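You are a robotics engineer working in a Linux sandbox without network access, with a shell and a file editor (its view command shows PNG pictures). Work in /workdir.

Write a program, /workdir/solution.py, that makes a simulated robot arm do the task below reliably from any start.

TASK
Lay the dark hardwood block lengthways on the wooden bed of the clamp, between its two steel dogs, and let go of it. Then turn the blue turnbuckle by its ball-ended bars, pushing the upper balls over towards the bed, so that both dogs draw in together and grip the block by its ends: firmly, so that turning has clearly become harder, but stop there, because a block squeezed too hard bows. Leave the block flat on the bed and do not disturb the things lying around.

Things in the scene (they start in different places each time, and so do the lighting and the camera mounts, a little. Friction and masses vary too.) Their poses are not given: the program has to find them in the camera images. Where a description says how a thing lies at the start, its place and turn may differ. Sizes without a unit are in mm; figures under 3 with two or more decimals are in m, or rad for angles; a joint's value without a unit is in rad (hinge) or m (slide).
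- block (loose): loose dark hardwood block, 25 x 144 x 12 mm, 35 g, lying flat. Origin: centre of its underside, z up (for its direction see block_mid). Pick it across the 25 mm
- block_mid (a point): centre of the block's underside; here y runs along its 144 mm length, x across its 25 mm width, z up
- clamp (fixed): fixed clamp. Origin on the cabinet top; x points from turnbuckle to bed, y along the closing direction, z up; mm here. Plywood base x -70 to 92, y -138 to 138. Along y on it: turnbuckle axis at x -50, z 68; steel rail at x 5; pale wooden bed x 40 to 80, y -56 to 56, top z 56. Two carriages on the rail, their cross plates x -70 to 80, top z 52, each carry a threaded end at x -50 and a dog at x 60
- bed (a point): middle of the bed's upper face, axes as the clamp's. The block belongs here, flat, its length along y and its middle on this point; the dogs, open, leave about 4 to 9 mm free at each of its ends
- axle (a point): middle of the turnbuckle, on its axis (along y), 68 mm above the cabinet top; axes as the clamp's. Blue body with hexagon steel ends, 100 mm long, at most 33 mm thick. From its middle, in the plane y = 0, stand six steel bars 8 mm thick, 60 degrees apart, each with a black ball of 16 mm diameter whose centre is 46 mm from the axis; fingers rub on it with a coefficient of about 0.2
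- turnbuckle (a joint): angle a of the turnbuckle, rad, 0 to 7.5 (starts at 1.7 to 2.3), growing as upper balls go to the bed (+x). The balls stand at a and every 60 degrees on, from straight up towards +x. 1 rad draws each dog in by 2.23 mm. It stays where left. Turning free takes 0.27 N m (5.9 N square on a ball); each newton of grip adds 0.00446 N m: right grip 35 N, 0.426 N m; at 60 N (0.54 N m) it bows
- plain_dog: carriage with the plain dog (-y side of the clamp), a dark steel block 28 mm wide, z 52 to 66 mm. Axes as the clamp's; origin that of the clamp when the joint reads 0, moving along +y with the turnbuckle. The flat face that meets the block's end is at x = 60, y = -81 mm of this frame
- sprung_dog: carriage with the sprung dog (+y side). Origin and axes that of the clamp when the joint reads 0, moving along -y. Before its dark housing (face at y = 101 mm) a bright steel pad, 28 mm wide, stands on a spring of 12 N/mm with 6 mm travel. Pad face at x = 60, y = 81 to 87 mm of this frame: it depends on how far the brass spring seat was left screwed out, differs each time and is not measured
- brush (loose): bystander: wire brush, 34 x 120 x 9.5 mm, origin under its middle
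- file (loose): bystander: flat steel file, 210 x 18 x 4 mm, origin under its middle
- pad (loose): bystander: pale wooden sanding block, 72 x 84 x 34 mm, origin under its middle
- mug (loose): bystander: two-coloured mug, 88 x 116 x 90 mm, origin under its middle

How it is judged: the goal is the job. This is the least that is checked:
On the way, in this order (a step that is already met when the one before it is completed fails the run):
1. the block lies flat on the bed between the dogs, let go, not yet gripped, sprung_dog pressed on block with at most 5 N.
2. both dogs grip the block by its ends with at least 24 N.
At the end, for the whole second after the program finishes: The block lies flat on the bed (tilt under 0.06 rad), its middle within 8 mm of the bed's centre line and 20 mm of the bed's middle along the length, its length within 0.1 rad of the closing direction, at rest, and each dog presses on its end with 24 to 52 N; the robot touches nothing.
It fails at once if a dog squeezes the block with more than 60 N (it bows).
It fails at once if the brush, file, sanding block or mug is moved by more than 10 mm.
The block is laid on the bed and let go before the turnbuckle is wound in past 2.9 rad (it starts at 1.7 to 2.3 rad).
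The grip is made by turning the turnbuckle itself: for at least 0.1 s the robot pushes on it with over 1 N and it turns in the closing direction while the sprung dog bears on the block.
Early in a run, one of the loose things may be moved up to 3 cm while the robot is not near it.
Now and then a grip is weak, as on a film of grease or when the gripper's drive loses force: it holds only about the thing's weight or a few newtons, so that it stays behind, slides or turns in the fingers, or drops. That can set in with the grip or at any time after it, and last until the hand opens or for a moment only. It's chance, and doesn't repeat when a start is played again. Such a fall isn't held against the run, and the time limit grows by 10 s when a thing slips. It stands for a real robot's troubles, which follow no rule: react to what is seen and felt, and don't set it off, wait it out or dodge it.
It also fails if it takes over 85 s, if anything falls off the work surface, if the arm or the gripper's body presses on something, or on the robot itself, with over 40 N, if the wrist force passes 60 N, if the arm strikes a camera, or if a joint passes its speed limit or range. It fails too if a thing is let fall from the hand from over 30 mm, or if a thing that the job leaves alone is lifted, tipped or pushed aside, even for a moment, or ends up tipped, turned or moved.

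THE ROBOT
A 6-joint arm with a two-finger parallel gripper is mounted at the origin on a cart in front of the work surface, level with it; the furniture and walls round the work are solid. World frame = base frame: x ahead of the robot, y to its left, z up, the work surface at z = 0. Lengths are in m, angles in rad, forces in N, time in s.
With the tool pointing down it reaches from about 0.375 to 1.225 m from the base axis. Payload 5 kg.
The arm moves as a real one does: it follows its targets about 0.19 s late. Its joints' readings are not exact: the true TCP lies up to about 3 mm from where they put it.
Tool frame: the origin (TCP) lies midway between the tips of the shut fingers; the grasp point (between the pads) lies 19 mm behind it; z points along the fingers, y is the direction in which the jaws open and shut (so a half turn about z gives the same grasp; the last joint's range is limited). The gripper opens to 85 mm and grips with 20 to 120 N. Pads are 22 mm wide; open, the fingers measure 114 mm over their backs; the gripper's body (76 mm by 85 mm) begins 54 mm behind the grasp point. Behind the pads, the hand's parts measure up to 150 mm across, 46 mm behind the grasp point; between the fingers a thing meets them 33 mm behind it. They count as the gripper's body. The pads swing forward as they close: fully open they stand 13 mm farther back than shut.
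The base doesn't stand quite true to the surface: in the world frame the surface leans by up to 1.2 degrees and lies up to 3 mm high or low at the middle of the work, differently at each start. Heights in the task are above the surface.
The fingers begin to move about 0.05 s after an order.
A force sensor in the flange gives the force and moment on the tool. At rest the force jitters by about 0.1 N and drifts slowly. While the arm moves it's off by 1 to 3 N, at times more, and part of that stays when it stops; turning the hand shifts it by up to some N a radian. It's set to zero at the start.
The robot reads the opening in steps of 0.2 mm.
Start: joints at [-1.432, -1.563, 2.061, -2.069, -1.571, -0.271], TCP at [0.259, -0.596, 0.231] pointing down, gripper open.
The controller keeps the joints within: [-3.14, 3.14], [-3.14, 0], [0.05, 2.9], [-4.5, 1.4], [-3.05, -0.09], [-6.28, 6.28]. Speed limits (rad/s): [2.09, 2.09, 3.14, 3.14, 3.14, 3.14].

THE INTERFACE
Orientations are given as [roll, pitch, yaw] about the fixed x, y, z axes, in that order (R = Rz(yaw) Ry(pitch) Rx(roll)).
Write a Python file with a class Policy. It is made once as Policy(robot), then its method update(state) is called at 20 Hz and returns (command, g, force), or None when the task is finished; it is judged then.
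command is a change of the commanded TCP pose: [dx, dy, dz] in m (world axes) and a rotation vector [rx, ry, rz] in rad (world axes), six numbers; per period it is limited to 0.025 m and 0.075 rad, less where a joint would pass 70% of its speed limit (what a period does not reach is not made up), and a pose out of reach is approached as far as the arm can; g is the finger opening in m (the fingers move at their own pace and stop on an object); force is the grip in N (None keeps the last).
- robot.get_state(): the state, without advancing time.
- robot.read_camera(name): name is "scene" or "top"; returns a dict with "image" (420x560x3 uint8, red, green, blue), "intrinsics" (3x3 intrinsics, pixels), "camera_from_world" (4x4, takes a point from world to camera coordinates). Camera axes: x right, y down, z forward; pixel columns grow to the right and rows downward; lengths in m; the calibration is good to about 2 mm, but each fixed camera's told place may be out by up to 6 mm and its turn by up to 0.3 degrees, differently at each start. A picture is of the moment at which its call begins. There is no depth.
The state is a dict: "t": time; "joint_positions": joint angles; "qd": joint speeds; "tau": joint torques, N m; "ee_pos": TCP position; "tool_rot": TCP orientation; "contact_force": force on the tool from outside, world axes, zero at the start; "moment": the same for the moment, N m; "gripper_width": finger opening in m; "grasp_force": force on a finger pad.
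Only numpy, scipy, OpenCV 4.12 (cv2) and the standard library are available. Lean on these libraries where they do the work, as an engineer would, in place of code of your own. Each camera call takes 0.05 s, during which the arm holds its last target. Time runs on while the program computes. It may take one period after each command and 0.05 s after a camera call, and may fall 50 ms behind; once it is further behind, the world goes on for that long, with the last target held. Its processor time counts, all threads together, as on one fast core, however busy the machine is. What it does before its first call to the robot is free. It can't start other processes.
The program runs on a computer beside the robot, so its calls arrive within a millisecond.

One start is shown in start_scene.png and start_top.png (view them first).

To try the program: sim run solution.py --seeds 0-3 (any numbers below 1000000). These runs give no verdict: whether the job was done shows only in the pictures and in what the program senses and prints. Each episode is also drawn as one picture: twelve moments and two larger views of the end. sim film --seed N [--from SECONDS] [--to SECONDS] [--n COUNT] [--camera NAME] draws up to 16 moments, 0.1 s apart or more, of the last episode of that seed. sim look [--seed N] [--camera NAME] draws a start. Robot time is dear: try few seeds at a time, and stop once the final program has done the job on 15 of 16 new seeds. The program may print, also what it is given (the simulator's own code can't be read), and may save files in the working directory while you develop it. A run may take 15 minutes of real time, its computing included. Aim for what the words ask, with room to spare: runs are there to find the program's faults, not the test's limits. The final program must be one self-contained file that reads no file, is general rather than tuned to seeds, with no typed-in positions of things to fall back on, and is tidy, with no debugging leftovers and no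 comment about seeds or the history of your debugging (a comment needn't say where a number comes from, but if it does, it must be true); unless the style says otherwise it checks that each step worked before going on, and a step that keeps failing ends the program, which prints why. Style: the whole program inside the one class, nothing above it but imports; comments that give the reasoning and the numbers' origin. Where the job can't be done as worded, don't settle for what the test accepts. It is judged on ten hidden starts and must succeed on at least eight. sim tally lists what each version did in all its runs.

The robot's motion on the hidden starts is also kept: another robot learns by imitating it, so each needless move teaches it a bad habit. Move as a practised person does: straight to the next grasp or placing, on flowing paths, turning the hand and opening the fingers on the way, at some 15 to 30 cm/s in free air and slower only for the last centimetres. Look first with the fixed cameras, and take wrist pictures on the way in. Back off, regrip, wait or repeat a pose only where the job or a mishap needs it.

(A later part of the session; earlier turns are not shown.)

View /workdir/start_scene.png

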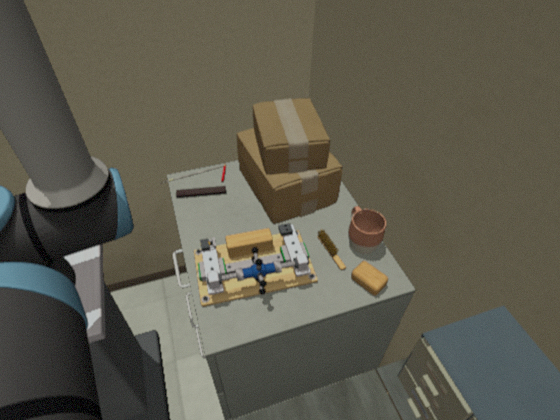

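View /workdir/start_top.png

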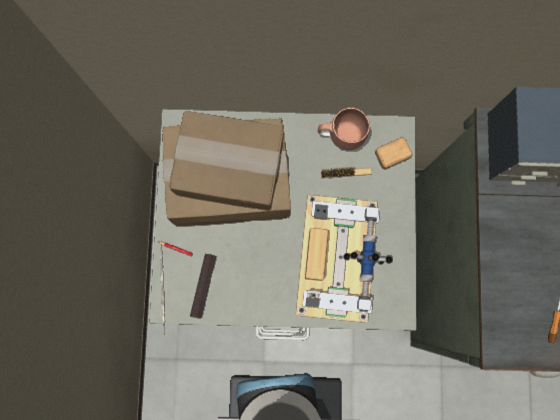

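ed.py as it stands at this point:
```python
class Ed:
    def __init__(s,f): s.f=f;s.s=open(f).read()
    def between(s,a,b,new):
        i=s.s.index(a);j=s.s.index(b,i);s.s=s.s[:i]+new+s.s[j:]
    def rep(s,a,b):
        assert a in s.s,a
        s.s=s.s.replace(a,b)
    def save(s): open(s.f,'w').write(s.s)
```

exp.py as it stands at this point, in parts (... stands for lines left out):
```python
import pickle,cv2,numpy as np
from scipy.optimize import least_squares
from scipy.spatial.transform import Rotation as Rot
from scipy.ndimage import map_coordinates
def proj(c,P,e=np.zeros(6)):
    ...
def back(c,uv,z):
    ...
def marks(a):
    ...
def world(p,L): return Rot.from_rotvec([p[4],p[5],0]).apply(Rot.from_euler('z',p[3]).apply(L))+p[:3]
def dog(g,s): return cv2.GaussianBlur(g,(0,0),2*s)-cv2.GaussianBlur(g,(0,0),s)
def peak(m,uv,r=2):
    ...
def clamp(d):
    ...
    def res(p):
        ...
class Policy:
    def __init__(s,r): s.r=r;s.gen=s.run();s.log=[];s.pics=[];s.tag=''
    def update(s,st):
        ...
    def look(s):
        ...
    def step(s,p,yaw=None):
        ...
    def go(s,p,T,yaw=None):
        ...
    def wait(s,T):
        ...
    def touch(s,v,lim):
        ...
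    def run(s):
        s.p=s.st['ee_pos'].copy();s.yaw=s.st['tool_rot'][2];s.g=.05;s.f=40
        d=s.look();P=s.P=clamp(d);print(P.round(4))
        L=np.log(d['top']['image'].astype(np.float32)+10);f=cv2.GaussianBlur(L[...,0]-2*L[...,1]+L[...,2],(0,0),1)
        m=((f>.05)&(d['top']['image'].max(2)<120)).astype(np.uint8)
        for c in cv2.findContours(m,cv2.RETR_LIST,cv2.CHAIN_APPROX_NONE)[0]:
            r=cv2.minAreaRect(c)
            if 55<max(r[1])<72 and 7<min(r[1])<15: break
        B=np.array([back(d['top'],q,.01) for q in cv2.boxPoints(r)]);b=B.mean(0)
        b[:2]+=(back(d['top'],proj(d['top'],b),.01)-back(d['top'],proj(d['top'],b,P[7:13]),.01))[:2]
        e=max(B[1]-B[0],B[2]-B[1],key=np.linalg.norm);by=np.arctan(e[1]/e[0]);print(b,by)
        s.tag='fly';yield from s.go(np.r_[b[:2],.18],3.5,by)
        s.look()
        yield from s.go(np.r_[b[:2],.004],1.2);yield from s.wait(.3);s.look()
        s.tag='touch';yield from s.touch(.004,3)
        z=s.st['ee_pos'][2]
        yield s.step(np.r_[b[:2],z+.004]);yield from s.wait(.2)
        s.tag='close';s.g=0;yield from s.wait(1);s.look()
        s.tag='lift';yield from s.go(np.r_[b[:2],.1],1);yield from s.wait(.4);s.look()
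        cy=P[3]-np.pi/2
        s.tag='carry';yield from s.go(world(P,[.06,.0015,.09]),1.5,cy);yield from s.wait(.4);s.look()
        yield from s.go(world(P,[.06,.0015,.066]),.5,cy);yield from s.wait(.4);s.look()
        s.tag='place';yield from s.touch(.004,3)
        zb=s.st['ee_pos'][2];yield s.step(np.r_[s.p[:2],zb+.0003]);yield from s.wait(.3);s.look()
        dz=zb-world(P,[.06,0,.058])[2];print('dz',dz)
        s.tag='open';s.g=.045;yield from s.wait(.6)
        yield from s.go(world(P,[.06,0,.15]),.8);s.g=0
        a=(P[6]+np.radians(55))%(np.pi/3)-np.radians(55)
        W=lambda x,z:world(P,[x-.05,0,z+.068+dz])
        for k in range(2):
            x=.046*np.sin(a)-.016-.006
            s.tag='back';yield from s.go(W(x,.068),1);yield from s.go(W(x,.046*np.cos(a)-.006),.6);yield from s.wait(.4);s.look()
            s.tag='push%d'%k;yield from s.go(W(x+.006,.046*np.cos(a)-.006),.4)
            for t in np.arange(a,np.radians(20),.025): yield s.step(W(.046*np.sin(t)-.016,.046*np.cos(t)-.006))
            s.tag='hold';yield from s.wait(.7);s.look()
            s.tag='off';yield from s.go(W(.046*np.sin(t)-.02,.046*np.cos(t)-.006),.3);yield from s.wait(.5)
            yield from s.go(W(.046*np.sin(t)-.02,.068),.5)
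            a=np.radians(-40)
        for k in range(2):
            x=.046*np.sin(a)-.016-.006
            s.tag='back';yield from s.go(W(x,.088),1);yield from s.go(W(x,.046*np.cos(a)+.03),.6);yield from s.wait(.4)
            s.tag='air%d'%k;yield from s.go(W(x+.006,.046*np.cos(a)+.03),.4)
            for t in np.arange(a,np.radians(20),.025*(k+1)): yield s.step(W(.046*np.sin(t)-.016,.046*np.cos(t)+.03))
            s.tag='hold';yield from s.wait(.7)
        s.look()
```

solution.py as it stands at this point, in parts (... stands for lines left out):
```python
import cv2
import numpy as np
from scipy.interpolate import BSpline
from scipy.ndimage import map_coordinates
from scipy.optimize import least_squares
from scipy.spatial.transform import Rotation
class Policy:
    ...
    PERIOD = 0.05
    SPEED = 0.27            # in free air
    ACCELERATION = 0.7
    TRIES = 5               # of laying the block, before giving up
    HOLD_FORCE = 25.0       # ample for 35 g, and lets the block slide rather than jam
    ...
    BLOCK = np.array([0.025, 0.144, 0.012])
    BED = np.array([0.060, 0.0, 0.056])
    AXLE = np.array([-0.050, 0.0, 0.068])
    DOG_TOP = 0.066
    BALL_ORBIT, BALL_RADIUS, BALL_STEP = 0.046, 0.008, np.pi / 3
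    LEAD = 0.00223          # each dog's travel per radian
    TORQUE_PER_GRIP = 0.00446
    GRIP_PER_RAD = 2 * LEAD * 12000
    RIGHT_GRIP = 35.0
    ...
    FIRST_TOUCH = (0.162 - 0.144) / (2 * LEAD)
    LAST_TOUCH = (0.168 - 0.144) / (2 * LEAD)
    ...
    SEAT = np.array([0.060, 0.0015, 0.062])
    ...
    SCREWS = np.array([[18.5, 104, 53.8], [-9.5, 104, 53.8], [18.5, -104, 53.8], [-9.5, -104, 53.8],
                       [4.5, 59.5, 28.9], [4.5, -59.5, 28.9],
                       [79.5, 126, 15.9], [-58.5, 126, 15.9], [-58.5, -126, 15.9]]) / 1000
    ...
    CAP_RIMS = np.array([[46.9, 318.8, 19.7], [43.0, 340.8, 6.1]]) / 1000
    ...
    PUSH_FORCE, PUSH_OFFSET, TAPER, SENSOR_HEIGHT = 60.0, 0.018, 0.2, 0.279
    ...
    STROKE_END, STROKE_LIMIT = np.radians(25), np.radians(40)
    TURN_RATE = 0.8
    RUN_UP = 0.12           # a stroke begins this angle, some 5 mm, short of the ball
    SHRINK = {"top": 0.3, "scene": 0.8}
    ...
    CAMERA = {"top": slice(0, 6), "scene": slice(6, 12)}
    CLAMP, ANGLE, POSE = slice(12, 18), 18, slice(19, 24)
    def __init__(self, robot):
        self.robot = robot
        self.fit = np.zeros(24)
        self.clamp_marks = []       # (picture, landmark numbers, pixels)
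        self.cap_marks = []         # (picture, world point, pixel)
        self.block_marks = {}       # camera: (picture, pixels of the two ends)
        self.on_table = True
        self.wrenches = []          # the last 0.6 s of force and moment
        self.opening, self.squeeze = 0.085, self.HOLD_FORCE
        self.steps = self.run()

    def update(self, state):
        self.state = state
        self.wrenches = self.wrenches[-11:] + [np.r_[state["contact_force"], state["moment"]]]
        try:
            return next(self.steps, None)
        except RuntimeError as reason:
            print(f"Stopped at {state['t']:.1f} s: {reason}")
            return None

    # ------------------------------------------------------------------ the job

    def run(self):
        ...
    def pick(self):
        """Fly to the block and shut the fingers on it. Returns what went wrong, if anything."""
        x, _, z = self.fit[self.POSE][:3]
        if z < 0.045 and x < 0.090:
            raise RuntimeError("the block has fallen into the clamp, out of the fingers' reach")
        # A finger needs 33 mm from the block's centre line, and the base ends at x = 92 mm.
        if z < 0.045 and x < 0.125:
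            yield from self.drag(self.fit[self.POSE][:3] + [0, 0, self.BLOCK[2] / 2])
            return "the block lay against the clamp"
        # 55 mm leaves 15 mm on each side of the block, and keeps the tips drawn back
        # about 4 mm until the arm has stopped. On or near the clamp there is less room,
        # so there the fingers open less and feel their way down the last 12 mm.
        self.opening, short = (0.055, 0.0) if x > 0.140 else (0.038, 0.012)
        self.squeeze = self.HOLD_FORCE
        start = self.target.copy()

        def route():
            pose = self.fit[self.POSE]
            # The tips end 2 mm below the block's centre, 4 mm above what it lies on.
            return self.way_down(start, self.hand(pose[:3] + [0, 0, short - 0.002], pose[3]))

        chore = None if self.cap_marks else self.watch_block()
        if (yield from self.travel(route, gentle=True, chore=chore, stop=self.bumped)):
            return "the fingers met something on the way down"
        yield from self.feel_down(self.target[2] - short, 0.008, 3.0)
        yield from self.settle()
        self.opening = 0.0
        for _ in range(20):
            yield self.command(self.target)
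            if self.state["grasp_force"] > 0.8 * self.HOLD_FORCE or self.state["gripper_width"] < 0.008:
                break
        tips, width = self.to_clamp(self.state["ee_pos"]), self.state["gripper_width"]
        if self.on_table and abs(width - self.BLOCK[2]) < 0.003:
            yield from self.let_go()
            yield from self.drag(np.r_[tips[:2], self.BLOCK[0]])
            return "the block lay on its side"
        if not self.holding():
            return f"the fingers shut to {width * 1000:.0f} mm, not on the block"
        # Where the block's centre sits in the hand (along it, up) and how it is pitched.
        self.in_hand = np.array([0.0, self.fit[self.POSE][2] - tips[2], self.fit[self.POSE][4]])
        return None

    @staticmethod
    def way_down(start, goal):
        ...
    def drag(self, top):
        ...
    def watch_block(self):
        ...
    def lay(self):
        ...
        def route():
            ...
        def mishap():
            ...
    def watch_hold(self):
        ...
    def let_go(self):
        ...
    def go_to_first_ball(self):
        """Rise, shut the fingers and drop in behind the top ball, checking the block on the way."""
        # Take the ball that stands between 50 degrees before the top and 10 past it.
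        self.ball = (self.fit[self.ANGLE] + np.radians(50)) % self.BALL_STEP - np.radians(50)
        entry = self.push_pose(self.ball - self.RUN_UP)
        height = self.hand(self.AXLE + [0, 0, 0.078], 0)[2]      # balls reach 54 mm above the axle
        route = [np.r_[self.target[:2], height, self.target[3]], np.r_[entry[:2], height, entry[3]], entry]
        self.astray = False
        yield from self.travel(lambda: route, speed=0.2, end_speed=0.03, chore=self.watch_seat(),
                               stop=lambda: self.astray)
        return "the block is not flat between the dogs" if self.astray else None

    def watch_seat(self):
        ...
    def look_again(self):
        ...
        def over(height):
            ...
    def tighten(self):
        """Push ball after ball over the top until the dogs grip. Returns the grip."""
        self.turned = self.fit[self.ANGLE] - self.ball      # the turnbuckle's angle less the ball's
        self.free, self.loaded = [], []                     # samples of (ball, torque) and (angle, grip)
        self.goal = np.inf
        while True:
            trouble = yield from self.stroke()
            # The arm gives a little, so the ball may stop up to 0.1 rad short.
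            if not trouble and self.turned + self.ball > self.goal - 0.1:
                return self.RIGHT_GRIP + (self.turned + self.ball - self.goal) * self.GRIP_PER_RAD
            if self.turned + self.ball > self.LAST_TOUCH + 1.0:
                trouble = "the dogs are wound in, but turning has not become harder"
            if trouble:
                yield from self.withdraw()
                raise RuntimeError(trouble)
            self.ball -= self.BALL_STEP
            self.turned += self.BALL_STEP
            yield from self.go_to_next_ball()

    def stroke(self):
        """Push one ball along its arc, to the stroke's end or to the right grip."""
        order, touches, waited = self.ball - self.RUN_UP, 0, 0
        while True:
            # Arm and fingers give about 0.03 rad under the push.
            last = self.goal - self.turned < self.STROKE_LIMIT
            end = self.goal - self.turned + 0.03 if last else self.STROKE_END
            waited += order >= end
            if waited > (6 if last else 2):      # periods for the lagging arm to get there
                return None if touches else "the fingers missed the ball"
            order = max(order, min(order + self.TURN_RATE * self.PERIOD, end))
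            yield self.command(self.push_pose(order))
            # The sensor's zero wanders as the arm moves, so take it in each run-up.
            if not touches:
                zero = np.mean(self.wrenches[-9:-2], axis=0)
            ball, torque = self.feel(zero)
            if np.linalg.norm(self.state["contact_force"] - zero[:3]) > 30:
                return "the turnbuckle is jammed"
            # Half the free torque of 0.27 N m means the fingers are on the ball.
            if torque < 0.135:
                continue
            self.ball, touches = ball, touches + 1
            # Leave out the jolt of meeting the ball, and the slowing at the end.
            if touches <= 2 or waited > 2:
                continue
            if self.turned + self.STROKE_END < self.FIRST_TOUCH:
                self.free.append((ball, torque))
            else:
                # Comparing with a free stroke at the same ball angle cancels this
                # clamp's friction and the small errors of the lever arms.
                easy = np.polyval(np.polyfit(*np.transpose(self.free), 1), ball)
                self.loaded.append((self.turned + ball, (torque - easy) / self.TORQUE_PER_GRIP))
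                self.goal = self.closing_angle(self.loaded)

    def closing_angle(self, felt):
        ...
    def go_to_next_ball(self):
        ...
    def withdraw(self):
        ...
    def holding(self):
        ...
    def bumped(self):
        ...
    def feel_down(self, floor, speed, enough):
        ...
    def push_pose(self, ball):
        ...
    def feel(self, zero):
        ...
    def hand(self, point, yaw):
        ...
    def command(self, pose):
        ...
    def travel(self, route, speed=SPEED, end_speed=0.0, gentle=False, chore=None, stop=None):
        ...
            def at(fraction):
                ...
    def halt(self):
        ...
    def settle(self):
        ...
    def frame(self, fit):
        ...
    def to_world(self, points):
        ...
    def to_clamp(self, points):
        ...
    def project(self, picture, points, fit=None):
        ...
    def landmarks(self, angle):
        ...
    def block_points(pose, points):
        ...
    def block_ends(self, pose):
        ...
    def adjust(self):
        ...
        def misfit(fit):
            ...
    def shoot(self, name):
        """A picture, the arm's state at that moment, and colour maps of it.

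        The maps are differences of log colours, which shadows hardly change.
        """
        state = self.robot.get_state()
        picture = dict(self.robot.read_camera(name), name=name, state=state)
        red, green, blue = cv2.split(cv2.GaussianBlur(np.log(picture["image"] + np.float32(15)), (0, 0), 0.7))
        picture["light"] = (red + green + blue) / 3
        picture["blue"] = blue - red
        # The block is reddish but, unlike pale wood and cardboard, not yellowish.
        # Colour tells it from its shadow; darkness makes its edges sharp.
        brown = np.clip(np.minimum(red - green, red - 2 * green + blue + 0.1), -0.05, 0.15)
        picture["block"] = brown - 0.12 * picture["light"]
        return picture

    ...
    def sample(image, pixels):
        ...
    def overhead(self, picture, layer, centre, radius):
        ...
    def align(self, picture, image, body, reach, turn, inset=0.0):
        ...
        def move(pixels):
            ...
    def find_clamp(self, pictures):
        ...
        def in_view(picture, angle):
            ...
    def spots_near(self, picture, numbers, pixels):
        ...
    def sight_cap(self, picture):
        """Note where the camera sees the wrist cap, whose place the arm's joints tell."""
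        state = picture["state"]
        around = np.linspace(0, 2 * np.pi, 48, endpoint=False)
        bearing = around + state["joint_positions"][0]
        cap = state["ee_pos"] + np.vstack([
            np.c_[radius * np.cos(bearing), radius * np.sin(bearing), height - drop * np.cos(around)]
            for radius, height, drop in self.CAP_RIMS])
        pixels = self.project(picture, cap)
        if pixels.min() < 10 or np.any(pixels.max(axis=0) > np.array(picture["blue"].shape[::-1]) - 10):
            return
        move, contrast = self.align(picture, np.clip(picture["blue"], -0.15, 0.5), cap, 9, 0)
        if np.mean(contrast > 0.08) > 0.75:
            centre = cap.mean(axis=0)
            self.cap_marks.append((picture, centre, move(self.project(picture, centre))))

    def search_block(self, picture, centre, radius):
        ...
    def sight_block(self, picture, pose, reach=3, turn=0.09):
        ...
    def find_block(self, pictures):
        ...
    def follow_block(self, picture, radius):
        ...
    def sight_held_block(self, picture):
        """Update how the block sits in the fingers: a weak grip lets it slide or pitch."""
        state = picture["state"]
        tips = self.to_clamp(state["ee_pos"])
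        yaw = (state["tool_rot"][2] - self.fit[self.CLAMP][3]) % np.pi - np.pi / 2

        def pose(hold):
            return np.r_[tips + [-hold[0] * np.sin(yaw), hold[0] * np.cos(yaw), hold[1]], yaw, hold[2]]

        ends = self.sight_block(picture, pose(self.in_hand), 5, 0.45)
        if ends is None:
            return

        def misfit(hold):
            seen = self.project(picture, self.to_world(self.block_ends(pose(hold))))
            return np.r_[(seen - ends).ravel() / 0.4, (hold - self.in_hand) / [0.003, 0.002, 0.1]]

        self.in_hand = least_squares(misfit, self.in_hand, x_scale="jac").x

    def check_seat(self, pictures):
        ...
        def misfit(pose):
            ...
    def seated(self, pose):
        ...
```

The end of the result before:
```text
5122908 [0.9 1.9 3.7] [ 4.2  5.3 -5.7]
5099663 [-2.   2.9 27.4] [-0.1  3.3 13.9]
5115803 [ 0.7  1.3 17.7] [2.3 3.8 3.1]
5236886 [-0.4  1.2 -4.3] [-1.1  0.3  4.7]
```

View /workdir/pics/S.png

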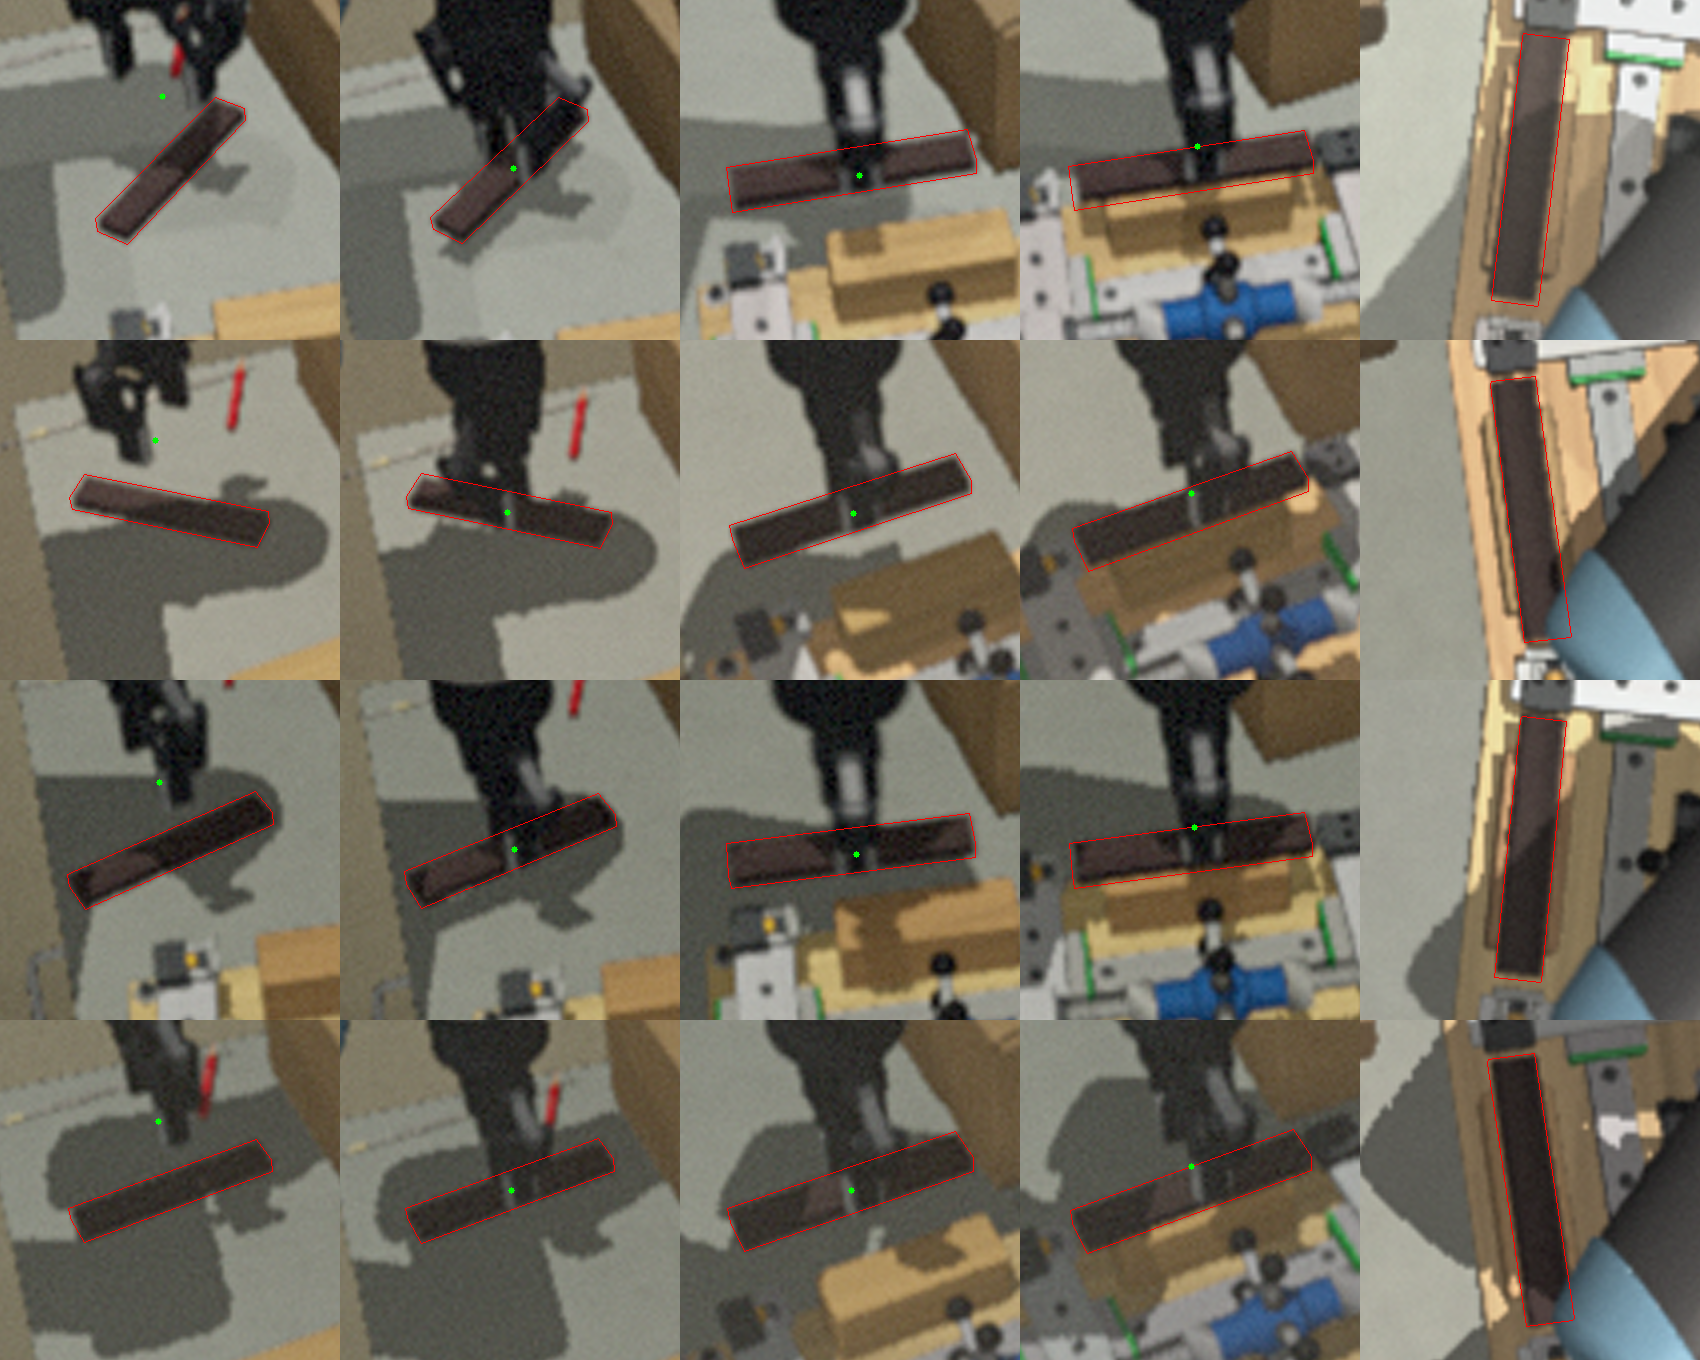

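```bash
cd /workdir; cat > seat.py <<'E'
import pickle,numpy as np,cv2,sys
from solution import Policy
from scipy.optimize import least_squares
np.set_printoptions(precision=1,suppress=True,linewidth=200)
class R:
    def get_state(s): return s.q['state']
    def read_camera(s,n): return s.q
C=Policy.BLOCK*(np.mgrid[:2,:2,:2].reshape(3,-1).T-.5);W=[]
for f in sys.argv[1:]:
    log,pics,fit=pickle.load(open('logs/r%s.pkl'%f,'rb'));p=Policy(R());p.fit=fit;out=[];V=[]
    for k,q in enumerate(pics[8:12]):
        p.robot.q=q;q=p.shoot(q['name']);g=np.r_[p.SEAT,0,0];e=p.sight_block(q,g,6,.15)
        if e is None: out.append(None);x=np.zeros(3)
        else: x=least_squares(lambda x:(p.project(q,p.to_world(p.block_ends(g+[x[0],x[1],0,x[2],0])))-e).ravel(),np.zeros(3)).x;out+=[q['name'],x*1e3,round(p.quality,2)]
        im=cv2.resize(q['image'][...,::-1],None,fx=6,fy=6,interpolation=cv2.INTER_CUBIC)
        c=p.project(q,p.to_world(p.block_points(g+[x[0],x[1],0,x[2],0],C)))*6+2.5
        cv2.polylines(im,[cv2.convexHull(np.int32(c))],1,(0,0,255));u,v=np.int32(c.mean(0));V.append(im[v-240:v+240,u-230:u+230])
    print(f,*out);W.append(np.hstack(V))
cv2.imwrite('pics/S.png',np.vstack(W[:3]))
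E
python3 seat.py 5122908 5115803 5099663 5236886 4741726 5207888 5146163 4897899
```

View /workdir/pics/S.png

```text
5122908 scene [  2.5  -3.6 -17.4] 0.88 top [ 1.8 -2.7 -9.7] 0.92 top [ 1.2  1.9 -3.2] 0.98 scene [ 1.1  2.  -4.2] 0.72
5115803 scene [ 1.5 -1.5 -4.2] 0.91 top [ 0.8 -2.9  6.7] 0.98 top [1.  0.4 0.1] 0.98 scene [1.6 0.9 4.5] 0.64
5099663 scene [ 0.8 -0.6 -4. ] 0.86 top [ 1.3 -8.3 -6.4] 0.88 top [ 1.2 -0.4 -6.5] 1.0 scene [ 1.7 -1.2 -8. ] 0.73
5236886 scene [-1.1 -0.7 -0.3] 0.8 top [ -0.7   0.3 -10.1] 0.91 top [-0.8  0.8 -3.5] 1.0 scene [ -1.6   1.6 -20.8] 0.78
4741726 scene [ -1.4  -0.3 -12.9] 0.92 top [ -1.1  -1.1 -13.5] 1.0 top [ -1.1  -0.9 -10.1] 1.0 scene [-0.9  0.4 -4.4] 0.73
5207888 scene [ -0.6   1.3 -12.5] 0.88 top [-0.9  0.5 -3.4] 0.86 top [-0.9  0.5 -6.8] 0.89 scene [-0.4  2.   0.1] 0.7
5146163 scene [-0.6  0.4 -0.1] 0.91 top [-0.5 -0.3 -6.7] 0.98 top [-0.8  1.4 -3.4] 1.0 scene [-0.2  3.1 -8.2] 0.64
4897899 scene [-0.3  1.6  4.4] 0.92 top [ -0.6   0.8 -10.1] 0.91 top [-0.7  1.3 -3.4] 1.0 scene [ -0.1   2.1 -16.6] 0.81
```

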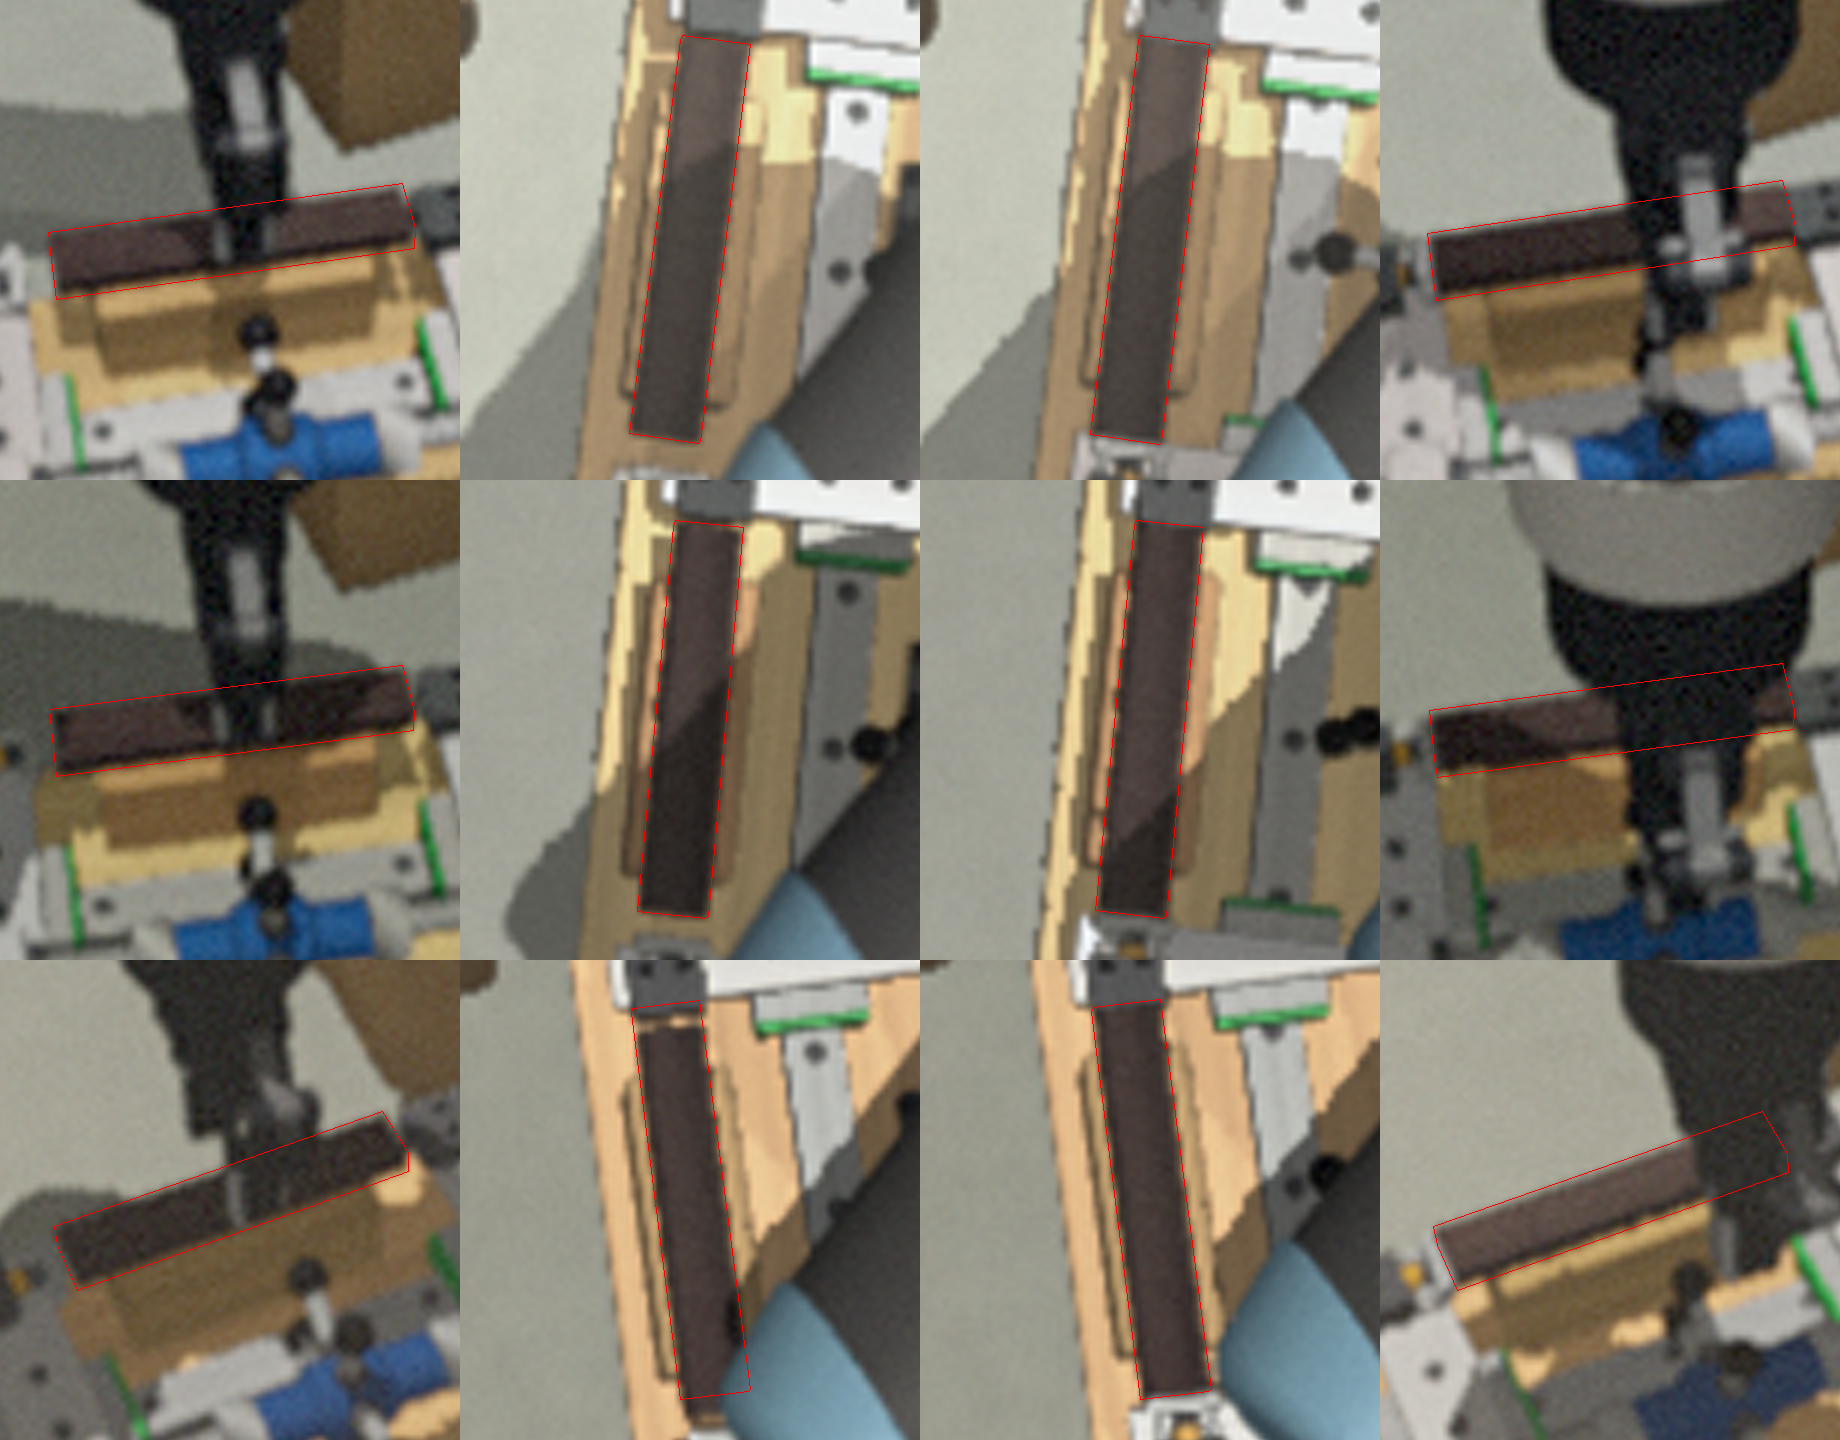

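```bash
cd /workdir; cat > lag.py <<'E'
import pickle,numpy as np,cv2,sys
from solution import Policy
from scipy.interpolate import CubicSpline
np.set_printoptions(precision=2,suppress=True,linewidth=200)
class R:
    def get_state(s): return s.q['state']
    def read_camera(s,n): return s.q
for f in sys.argv[1:]:
    log,pics,fit=pickle.load(open('logs/r%s.pkl'%f,'rb'));p=Policy(R());p.fit=fit
    cs=CubicSpline([l['t'] for l in log],[l['ee_pos'] for l in log]);print(f)
    for q in pics[2:12]:
        p.robot.q=q;q=p.shoot(q['name']);p.cap_marks=[];p.sight_cap(q)
        if not p.cap_marks: continue
        _,c,px=p.cap_marks[0];t=q['state']['t'];v=cs(t,1)
        print('   %.3f %-5s'%(t,q['name']),'seen-pred',px-p.project(q,c),' px per 10ms',p.project(q,c+v*.01)-p.project(q,c),(q['state']['ee_pos']-cs(t))*1e3)
E
python3 lag.py 5122908 5115803 5236886 4741726
```

```text
5122908
   2.433 top   seen-pred [-0.33 -0.33]  px per 10ms [-1.84 -0.52] [0. 0. 0.]
   3.183 scene seen-pred [-0.11  0.22]  px per 10ms [ 0.19 -0.25] [0. 0. 0.]
   3.283 top   seen-pred [0.44 0.22]  px per 10ms [-1.32 -0.35] [0. 0. 0.]
   3.633 scene seen-pred [-0.11 -0.44]  px per 10ms [0.2  0.98] [0. 0. 0.]
   5.183 scene seen-pred [0.   0.44]  px per 10ms [-0.07 -0.66] [0. 0. 0.]
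   6.433 scene seen-pred [-0.56 -0.11]  px per 10ms [0.93 0.3 ] [0. 0. 0.]
   7.783 scene seen-pred [-0.11  0.56]  px per 10ms [ 0.   -0.72] [0. 0. 0.]
   8.583 top   seen-pred [-1.56 -0.56]  px per 10ms [0.8  0.23] [0. 0. 0.]
   19.083 top   seen-pred [-1.11 -0.56]  px per 10ms [0.07 0.  ] [0. 0. 0.]
   19.133 scene seen-pred [0.   0.22]  px per 10ms [-0.   -0.06] [ 0.   -0.04 -0.1 ]
5115803
   2.233 top   seen-pred [-0.22 -0.56]  px per 10ms [-1.77 -0.41] [0. 0. 0.]
   2.983 scene seen-pred [0.   0.22]  px per 10ms [ 0.25 -0.3 ] [0. 0. 0.]
   3.083 top   seen-pred [0.22 0.44]  px per 10ms [-1.29 -0.27] [0. 0. 0.]
   3.433 scene seen-pred [-0.22 -0.22]  px per 10ms [0.23 0.92] [0. 0. 0.]
   4.983 scene seen-pred [-0.11  0.67]  px per 10ms [-0.09 -0.7 ] [0. 0. 0.]
   5.983 scene seen-pred [-0.44 -0.22]  px per 10ms [1.1  0.19] [0. 0. 0.]
   7.533 scene seen-pred [-0.22  0.33]  px per 10ms [ 0.01 -0.68] [0. 0. 0.]
   8.333 top   seen-pred [-1.44 -0.44]  px per 10ms [0.84 0.2 ] [0. 0. 0.]
   18.033 top   seen-pred [-1.33 -0.56]  px per 10ms [ 0.07 -0.  ] [0. 0. 0.]
   18.083 scene seen-pred [ 0.56 -0.78]  px per 10ms [-0.01 -0.04] [ 0.04  0.   -0.09]
5236886
   2.517 top   seen-pred [-0.11 -0.44]  px per 10ms [-1.85 -0.39] [0. 0. 0.]
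   3.267 scene seen-pred [0. 0.]  px per 10ms [ 0.23 -0.27] [0. 0. 0.]
   3.367 top   seen-pred [0.   0.22]  px per 10ms [-1.33 -0.31] [0. 0. 0.]
   3.717 scene seen-pred [-0.33  0.  ]  px per 10ms [0.24 0.94] [0. 0. 0.]
   5.267 scene seen-pred [-0.11  0.11]  px per 10ms [-0.08 -0.67] [0. 0. 0.]
   6.317 scene seen-pred [0.22 0.  ]  px per 10ms [0.87 0.38] [0. 0. 0.]
   8.417 scene seen-pred [0.33 0.  ]  px per 10ms [ 0.03 -0.73] [0. 0. 0.]
   9.167 top   seen-pred [-0.22 -0.44]  px per 10ms [ 0.88 -0.05] [0. 0. 0.]
   18.867 top   seen-pred [-0.44 -0.89]  px per 10ms [ 0.11 -0.03] [0. 0. 0.]
   18.917 scene seen-pred [0.89 0.11]  px per 10ms [ 0.02 -0.05] [ 0.   -0.05  0.04]
4741726
   2.217 top   seen-pred [-0.22 -0.33]  px per 10ms [-1.8  -0.54] [0. 0. 0.]
   2.967 scene seen-pred [-0.11  0.22]  px per 10ms [ 0.23 -0.36] [0. 0. 0.]
   3.067 top   seen-pred [0.22 0.33]  px per 10ms [-1.32 -0.37] [0. 0. 0.]
   3.417 scene seen-pred [-0.22 -0.22]  px per 10ms [0.18 0.93] [0. 0. 0.]
   5.267 scene seen-pred [-0.22  0.56]  px per 10ms [-0.06 -0.69] [0. 0. 0.]
   6.167 scene seen-pred [-0.22 -0.22]  px per 10ms [0.68 0.48] [0. 0. 0.]
   8.117 scene seen-pred [0.22 0.44]  px per 10ms [-0.01 -0.68] [0. 0. 0.]
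   8.967 top   seen-pred [-1.11 -0.33]  px per 10ms [0.72 0.2 ] [0. 0. 0.]
   17.267 top   seen-pred [-0.78 -0.33]  px per 10ms [0.07 0.  ] [0. 0. 0.]
   17.317 scene seen-pred [ 0.78 -0.33]  px per 10ms [-0.   -0.03] [-0.04 -0.2   0.15]
```

```bash
cd /workdir; python3 - <<'E'
from ed import Ed
e=Ed('solution.py')
e.rep('''        self.state = state
''','''        if self.state and state["t"] > self.state["t"]:
            self.velocity = (state["ee_pos"] - self.state["ee_pos"]) / (state["t"] - self.state["t"])
        self.state = state
''')
e.rep("        self.fit = np.zeros(24)\n","        self.state, self.velocity = None, np.zeros(3)\n        self.fit = np.zeros(24)\n")
e.rep('''name=name, state=state)
''','''name=name, state=state)
        # Pictures of the moving cap showed it where it had been some 6 ms before.
        picture["tcp"] = state["ee_pos"] - 0.006 * self.velocity
''')
e.rep('''        state = picture["state"]
        around''','''        around''')
e.rep('around + state["joint_positions"][0]','around + picture["state"]["joint_positions"][0]')
e.rep('cap = state["ee_pos"] + np','cap = picture["tcp"] + np')
e.rep('''        state = picture["state"]
        tips = self.to_clamp(state["ee_pos"])
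        yaw = (state["tool_rot"][2]''','''        tips = self.to_clamp(picture["tcp"])
        yaw = (picture["state"]["tool_rot"][2]''')
e.rep('''(hold - self.in_hand) / [0.003, 0.002, 0.1]]

        self.in_hand = least_squares(misfit, self.in_hand, x_scale="jac").x
''','''(hold - self.in_hand) / [0.01, 0.01, 0.3]]

        # One sighting scatters by a millimetre or two, more than the pose at the grasp did.
        # So a small change is only averaged in, while a large one is a slip and taken whole.
        change = least_squares(misfit, self.in_hand, x_scale="jac").x - self.in_hand
        self.in_hand = self.in_hand + change * np.where(np.abs(change) > [0.005, 0.004, 0.04], 1.0, 0.3)
''')
e.rep("between 50 degrees before the top and 10 past it.","between 55 degrees before the top and 5 past it;\n        # farther on, the next ball would be in the fingers' way.")
e.rep("np.radians(50)","np.radians(55)")
e.rep('''                return None if touches else "the fingers missed the ball"
''','''                return None
            if not touches and (order > self.ball + 0.45 or waited > 1):
                return "the fingers missed the ball"
''')
e.rep("(order > self.ball + 0.45 or waited > 1)","(order > self.ball + 0.4 or waited > 1)")
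e.rep("self.free.append((ball, torque))","self.free.append(torque)")
e.rep("# samples of (ball, torque) and (angle, grip)","# samples of the torque, and of (angle, grip)")
e.between("                # Comparing with a free stroke","                self.goal = self.closing",'''                # The strokes made while the dogs were surely free tell this clamp's friction.
                self.loaded.append((self.turned + ball, (torque - np.median(self.free)) / self.TORQUE_PER_GRIP))
''')
e.save()
E
cat solution.py devtail.py > dev.py; sim run dev.py --seeds 4,6,15 | grep -v drawn;  sim run dev.py --seeds 20-27 | grep -v "drawn\|logs/"
```

```text
seed 4: ran (18.68 s, 0.18 s of it while the program computed)
  peaks (forces smoothed over 0.04 s; joint_speed as a share of its limit): {'wrist_N': 23.01, 'joint_speed': 0.36}
  printed:
    0.00 block [228.95  53.52   6.  ] [ 0.05 -0.  ] a 2.19
    4.53 picked [219.33  37.29   6.  ] [ 0.05 -0.  ] 4 ['scene'] [-5.56  1.12 11.49]
    4.98 held None 0.83 [-0.22  1.36  2.87]
    5.78 held None 0.88 [-1.03  0.43  5.82]
    7.58 let go [-0.04  0.99 -1.59] [-11.7    5.33  21.86] 27
    7.68 laid
    9.13 seated True [-2.39 -0.03 -0.1  -5.03 -9.07]
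    11.38 stroke [-49.  21.] [353 315 343 334 336 336 326 318 309 304 294 291 290 311 291 282]
    14.03 stroke [-34.  21.] [291 304 290 302 307 296 297 292 296 286 289 291 300]
    16.28 stroke [-35.  -2.] [247 341 362 378 404 417 445 437 444 451]
    16.28 goal 5.2 end 5.2 slope 50.0 last grips [23. 24. 27. 30. 30. 28.] free rms 1.7 -3.1
    17.18 seated True [-2.25  1.2  -0.09 -6.87 25.6 ]
    Done: the block lies on the bed, gripped with about 35 N
    logs/r5045718.pkl
seed 6: ran (19.63 s, 0.18 s of it while the program computed)
  peaks (forces smoothed over 0.04 s; joint_speed as a share of its limit): {'wrist_N': 21.93, 'joint_speed': 0.38}
  printed:
    0.00 block [347.48  93.16   6.01] [-0.02  0.  ] a 2.29
    4.78 picked [346.6   69.87   6.  ] [-0.02  0.  ] 4 ['scene'] [-6.55 -0.54 11.56]
    5.23 held None 0.88 [-0.04  1.46  1.44]
    6.58 held None 0.89 [-0.67  0.52  2.98]
    8.48 let go [-0.02  0.6  -2.26] [-10.96   5.42  21.15] 27
    8.58 laid
    9.98 seated True [-2.08 -0.29 -0.83 -6.45 -2.06]
    12.18 stroke [-44.  21.] [321 303 307 291 300 305 299 296 356 299 292 287 297 283 276]
    14.78 stroke [-35.  20.] [367 302 314 291 311 295 286 289 292 290 289 287 287]
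    17.23 stroke [-34.   1.] [302 341 343 367 391 399 415 419 432 435 442]
    17.23 goal 5.24 end 5.25 slope 40.0 last grips [27. 26. 28. 29. 30. 31.] free rms 1.9 -0.6
    18.13 seated True [ -1.88   1.14  -0.11  -2.83 -16.9 ]
    Done: the block lies on the bed, gripped with about 35 N
    logs/r5205813.pkl
seed 15: ran (21.08 s, 0.18 s of it while the program computed)
  peaks (forces smoothed over 0.04 s; joint_speed as a share of its limit): {'wrist_N': 20.88, 'joint_speed': 0.37}
  printed:
    0.00 block [251.88  64.54   6.04] [0.85 0.  ] a 2.0
    4.73 picked [252.12  64.81   6.03] [0.85 0.  ] 4 ['top', 'scene'] [-6.49 -0.03 13.67]
    5.18 held None 0.72 [0.13 1.95 1.1 ]
    6.43 held None 0.86 [ 0.5   2.48 -1.83]
    7.73 let go [-0.01 -0.63 -1.82] [-10.54   4.01  20.72] 27
    7.83 laid
    9.03 seated True [ 0.52  0.1   0.6  -1.21 11.71]
    10.23 stroke [-5. 21.] [294 280 282 288 281 280 267]
    12.83 stroke [-35.  21.] [263 283 295 286 287 298 287 300 291 282 294 288 281]
    15.43 stroke [-36.  21.] [304 279 273 277 290 280 294 275 292 285 291 280 284]
    18.63 stroke [-36.  34.] [300 295 255 287 297 304 290 294 310 316 345 352 379 402 402 404 413 428 417]
    18.63 goal 5.81 end 5.82 slope 40.0 last grips [26. 26. 26. 26. 28. 28.] free rms 2.1 -0.2
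    19.58 seated True [ 0.23  1.9  -0.22  0.05  0.17]
    Done: the block lies on the bed, gripped with about 35 N
    logs/r5118958.pkl
3 run
seed 20: ran (23.08 s, 0.18 s of it while the program computed)
  peaks (forces smoothed over 0.04 s; joint_speed as a share of its limit): {'wrist_N': 22.28, 'joint_speed': 0.33}
  printed:
    0.00 block [320.64  24.43   6.02] [ 0.1 -0. ] a 1.95
    4.83 picked [296.86  25.67   6.02] [ 0.09 -0.  ] 4 ['top', 'scene'] [-5.62  0.1  11.76]
    5.28 held None 0.83 [-0.47  1.18 -1.5 ]
    6.33 held None 0.89 [-0.7   0.4   0.02]
    8.13 let go [-0.01  0.66 -1.72] [-10.82   5.45  21.92] 27
    8.28 laid
    9.48 seated True [-2.5   0.87  0.98 -1.4   8.99]
    10.78 stroke [-7. 21.] [246 289 282 279 272 274 271]
    13.38 stroke [-35.  20.] [337 307 294 301 305 291 313 298 286 280 280 288 282]
    16.03 stroke [-36.  21.] [225 281 309 308 291 294 279 289 289 282 281 280 284 265]
    18.63 stroke [-35.  20.] [317 295 297 298 298 306 289 295 292 288 298 315 330]
    20.63 stroke [-36. -16.] [361 385 424 429 428 432 434]
    20.63 goal 5.99 end 6.0 slope 59.0 last grips [31. 33. 32. 29. 32. 31.] free rms 2.1 1.0
    21.58 seated True [-2.83  3.23  0.98  0.31  2.15]
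    Done: the block lies on the bed, gripped with about 35 N
seed 21: ran (20.27 s, 0.17 s of it while the program computed)
  peaks (forces smoothed over 0.04 s; joint_speed as a share of its limit): {'wrist_N': 11.38, 'joint_speed': 0.36}
  printed:
    0.00 block [248.87  96.69   6.02] [-0.36  0.  ] a 2.11
    4.53 picked [226.13  79.06   6.01] [-0.36  0.  ] 4 ['scene'] [-4.93  0.34 10.41]
    4.97 held None 0.84 [-0.05  2.08  8.25]
    5.97 held None 0.94 [-0.35  1.78  8.27]
    7.62 let go [ 0.    0.27 -2.3 ] [0.46 1.36 3.42] 25
    7.72 laid
    8.88 seated True [ -0.85  -0.24   0.85 -10.75   7.03]
    9.97 stroke [ 2. 21.] [332 281 289 279 275]
    12.57 stroke [-35.  21.] [362 298 311 300 301 288 293 288 288 290 294 292 287]
    15.22 stroke [-36.  22.] [224 293 287 277 285 298 289 288 294 284 296 291 290 272]
    17.88 stroke [-35.  10.] [291 284 294 315 340 361 379 399 411 414 438 439 441 446]
    17.88 goal 5.4 end 5.42 slope 46.0 last grips [29. 28. 28. 33. 33. 34.] free rms 1.6 -0.4
    18.77 seated True [-1.    0.65  0.15 -7.24  6.22]
    Done: the block lies on the bed, gripped with about 36 N
seed 22: ran (18.07 s, 0.17 s of it while the program computed)
  peaks (forces smoothed over 0.04 s; joint_speed as a share of its limit): {'wrist_N': 13.47, 'joint_speed': 0.32}
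  printed:
    0.00 block [186.06  59.7    6.02] [-0.3  0. ] a 1.98
    4.42 picked [186.17  59.83   6.01] [-0.3  0. ] 4 ['top', 'scene'] [-6.5   0.78 14.24]
    4.88 held None 0.81 [-0.18  1.8   3.15]
    5.67 held None 0.84 [-0.87  1.17  1.66]
    7.42 let go [ 0.02  0.86 -2.52] [-0.67  0.74  1.31] 9
    7.53 laid
    8.72 seated True [ -1.44   1.78  -0.28 -11.32 -10.12]
    9.93 stroke [-6. 21.] [304 283 286 280 288 290 264]
    12.57 stroke [-34.  22.] [293 297 311 301 299 289 285 294 286 284 294 291 284]
    15.62 stroke [-35.  32.] [321 304 300 297 308 300 290 312 324 334 364 372 390 401 403 417 421 421]
    15.62 goal 4.75 end 4.75 slope 34.0 last grips [23. 25. 27. 26. 26. 29.] free rms 1.5 3.1
    16.57 seated True [-1.02 -1.1   0.73 -7.05  2.07]
    Done: the block lies on the bed, gripped with about 35 N
seed 23: ran (19.72 s, 0.17 s of it while the program computed)
  peaks (forces smoothed over 0.04 s; joint_speed as a share of its limit): {'wrist_N': 21.0, 'joint_speed': 0.31}
  printed:
    0.00 block [233.6  104.47   6.04] [0.31 0.  ] a 2.09
    4.62 picked [213.8   90.88   6.04] [0.31 0.  ] 4 ['top', 'scene'] [-5.13  1.01 11.15]
    5.08 held None 0.86 [-0.07  1.56  2.96]
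    6.03 held None 0.84 [-0.36  0.94  5.92]
    7.67 let go [-0.03  0.34 -1.52] [-10.71   4.27  20.36] 27
    7.78 laid
    8.93 seated True [ -2.12   0.04   0.95 -10.02  -0.59]
    10.07 stroke [ 3. 22.] [284 293 283 285 268]
    12.68 stroke [-35.  21.] [363 292 320 320 306 304 317 297 288 294 291 285 280]
    15.28 stroke [-34.  20.] [303 301 319 318 309 295 288 294 283 304 314 329 329]
    17.27 stroke [-35. -16.] [380 384 415 427 428 437 448]
    17.27 goal 4.95 end 4.95 slope 27.0 last grips [28. 27. 30. 30. 31. 30.] free rms 2.8 1.8
    18.23 seated True [-2.11  0.38  0.84 -6.72  2.64]
    Done: the block lies on the bed, gripped with about 35 N
seed 24: ran (18.69 s, 0.19 s of it while the program computed)
  peaks (forces smoothed over 0.04 s; joint_speed as a share of its limit): {'wrist_N': 25.61, 'joint_speed': 0.33}
  printed:
    0.00 block [299.32  41.28   6.04] [-0.27  0.  ] a 1.86
    4.64 picked [271.09  51.96   6.04] [-0.27  0.  ] 4 ['top', 'scene'] [-6.95  0.09 13.61]
    5.09 held None 0.84 [ 0.    1.85 -1.37]
    6.14 held None 0.89 [-0.56  1.26  0.1 ]
    7.89 let go [-0.06  0.54 -2.52] [-12.9    5.88  25.07] 27
    7.99 laid
    9.24 seated True [-1.83  0.45  0.31  0.75 -2.78]
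    10.59 stroke [-10.  21.] [302 295 288 289 280 278 288 270]
    13.24 stroke [-34.  22.] [304 312 310 296 296 302 295 290 288 285 283 290 280]
    16.24 stroke [-35.  37.] [351 284 292 291 301 291 294 289 289 303 318 344 357 368 390 415 399]
    16.24 goal 4.89 end 4.84 slope 47.0 last grips [22. 24. 28. 29. 24. 28.] free rms 1.1 0.7
    17.19 seated True [-0.78  6.46 -1.08  5.68 15.6 ]
    Done: the block lies on the bed, gripped with about 32 N
seed 25: ran (22.58 s, 0.18 s of it while the program computed)
  peaks (forces smoothed over 0.04 s; joint_speed as a share of its limit): {'wrist_N': 12.35, 'joint_speed': 0.36}
  printed:
    0.00 block [356.31  23.35   6.01] [-0.02 -0.  ] a 1.7
    4.78 picked [356.31  23.2    6.01] [-0.02  0.  ] 4 ['top', 'scene'] [-5.   -0.84  9.89]
    5.23 held None 0.91 [-0.42  1.21  5.47]
    6.53 held None 0.91 [-0.7  -2.87  7.09]
    8.78 let go [-0.07  0.62 -0.11] [-5.5   3.27 12.81] 26
    8.93 laid
    10.18 seated True [-2.45  0.31  0.16 -8.11  6.15]
    11.78 stroke [-19.  21.] [272 288 299 286 291 283 280 283 284 271]
    14.43 stroke [-34.  22.] [301 299 298 299 303 298 294 297 290 285 287 290 276]
    17.03 stroke [-35.  21.] [305 297 325 307 308 302 298 282 292 283 289 288 275]
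    20.13 stroke [-34.  35.] [311 306 318 311 311 301 299 305 311 324 348 362 377 393 406 397 404 419]
    20.13 goal 5.85 end 5.85 slope 10.0 last grips [22. 23. 23. 26. 27. 24.] free rms 3.0 2.1
    21.08 seated True [-2.47  0.79  0.28 -2.02  8.44]
    Done: the block lies on the bed, gripped with about 35 N
seed 26: ran (19.78 s, 0.18 s of it while the program computed)
  peaks (forces smoothed over 0.04 s; joint_speed as a share of its limit): {'wrist_N': 23.83, 'joint_speed': 0.35}
  printed:
    0.00 block [301.42  31.57   6.  ] [-0.29 -0.  ] a 2.18
    4.68 picked [301.61  31.68   5.98] [-0.28 -0.  ] 4 ['top', 'scene'] [-5.3   0.42 11.92]
    5.13 held None 0.88 [0.11 1.61 2.66]
    6.28 held None 0.88 [ 0.34  1.94 -1.71]
    7.48 let go [-0.04 -0.38 -0.95] [-11.76   4.98  22.87] 27
    7.58 laid
    8.73 seated True [ 0.11  0.65  0.18 -8.66 -4.59]
    9.68 stroke [ 4. 21.] [299 280 285 286 268]
    12.33 stroke [-36.  22.] [310 299 302 298 301 286 280 293 286 286 285 292 292 273]
    14.93 stroke [-35.  21.] [315 311 294 295 290 292 300 294 293 289 285 294 285]
    17.38 stroke [-35.   5.] [299 299 310 321 342 383 398 408 427 425 433 436]
    17.38 goal 5.31 end 5.32 slope 53.0 last grips [27. 27. 29. 31. 31. 31.] free rms 1.7 0.8
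    18.28 seated True [-0.18  0.54  0.36 -1.39  7.74]
    Done: the block lies on the bed, gripped with about 36 N
seed 27: ran (21.62 s, 0.17 s of it while the program computed)
  peaks (forces smoothed over 0.04 s; joint_speed as a share of its limit): {'wrist_N': 13.42, 'joint_speed': 0.3}
  printed:
    0.00 block [294.47  85.72   6.03] [0.37 0.  ] a 2.23
    4.67 picked [269.52  72.83   6.03] [0.38 0.  ] 4 ['top', 'scene'] [-5.65  1.03 11.62]
    5.12 held None 0.88 [-0.54  1.27  1.39]
    6.22 held None 0.86 [-1.11  0.28  1.37]
    8.12 let go [-0.05  1.09 -2.18] [-6.22  2.54 13.46] 26
    8.22 laid
    9.68 seated True [-2.45 -0.44  0.03 -4.35  5.35]
    11.88 stroke [-47.  21.] [321 311 340 327 300 295 305 299 308 307 319 298 292 299 291 278]
    14.53 stroke [-36.  21.] [326 304 290 308 304 294 308 303 302 316 290 285 283 267]
    17.12 stroke [-35.  20.] [326 292 294 313 302 293 293 296 295 289 295 311 326]
    19.18 stroke [-36. -12.] [324 387 386 424 426 422 439 434]
    19.18 goal 6.07 end 6.08 slope 9.0 last grips [23. 28. 27. 28. 28. 27.] free rms 2.5 -0.6
    20.12 seated True [ -2.68   2.45   0.21   4.12 -17.57]
    Done: the block lies on the bed, gripped with about 35 N
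8 run
```

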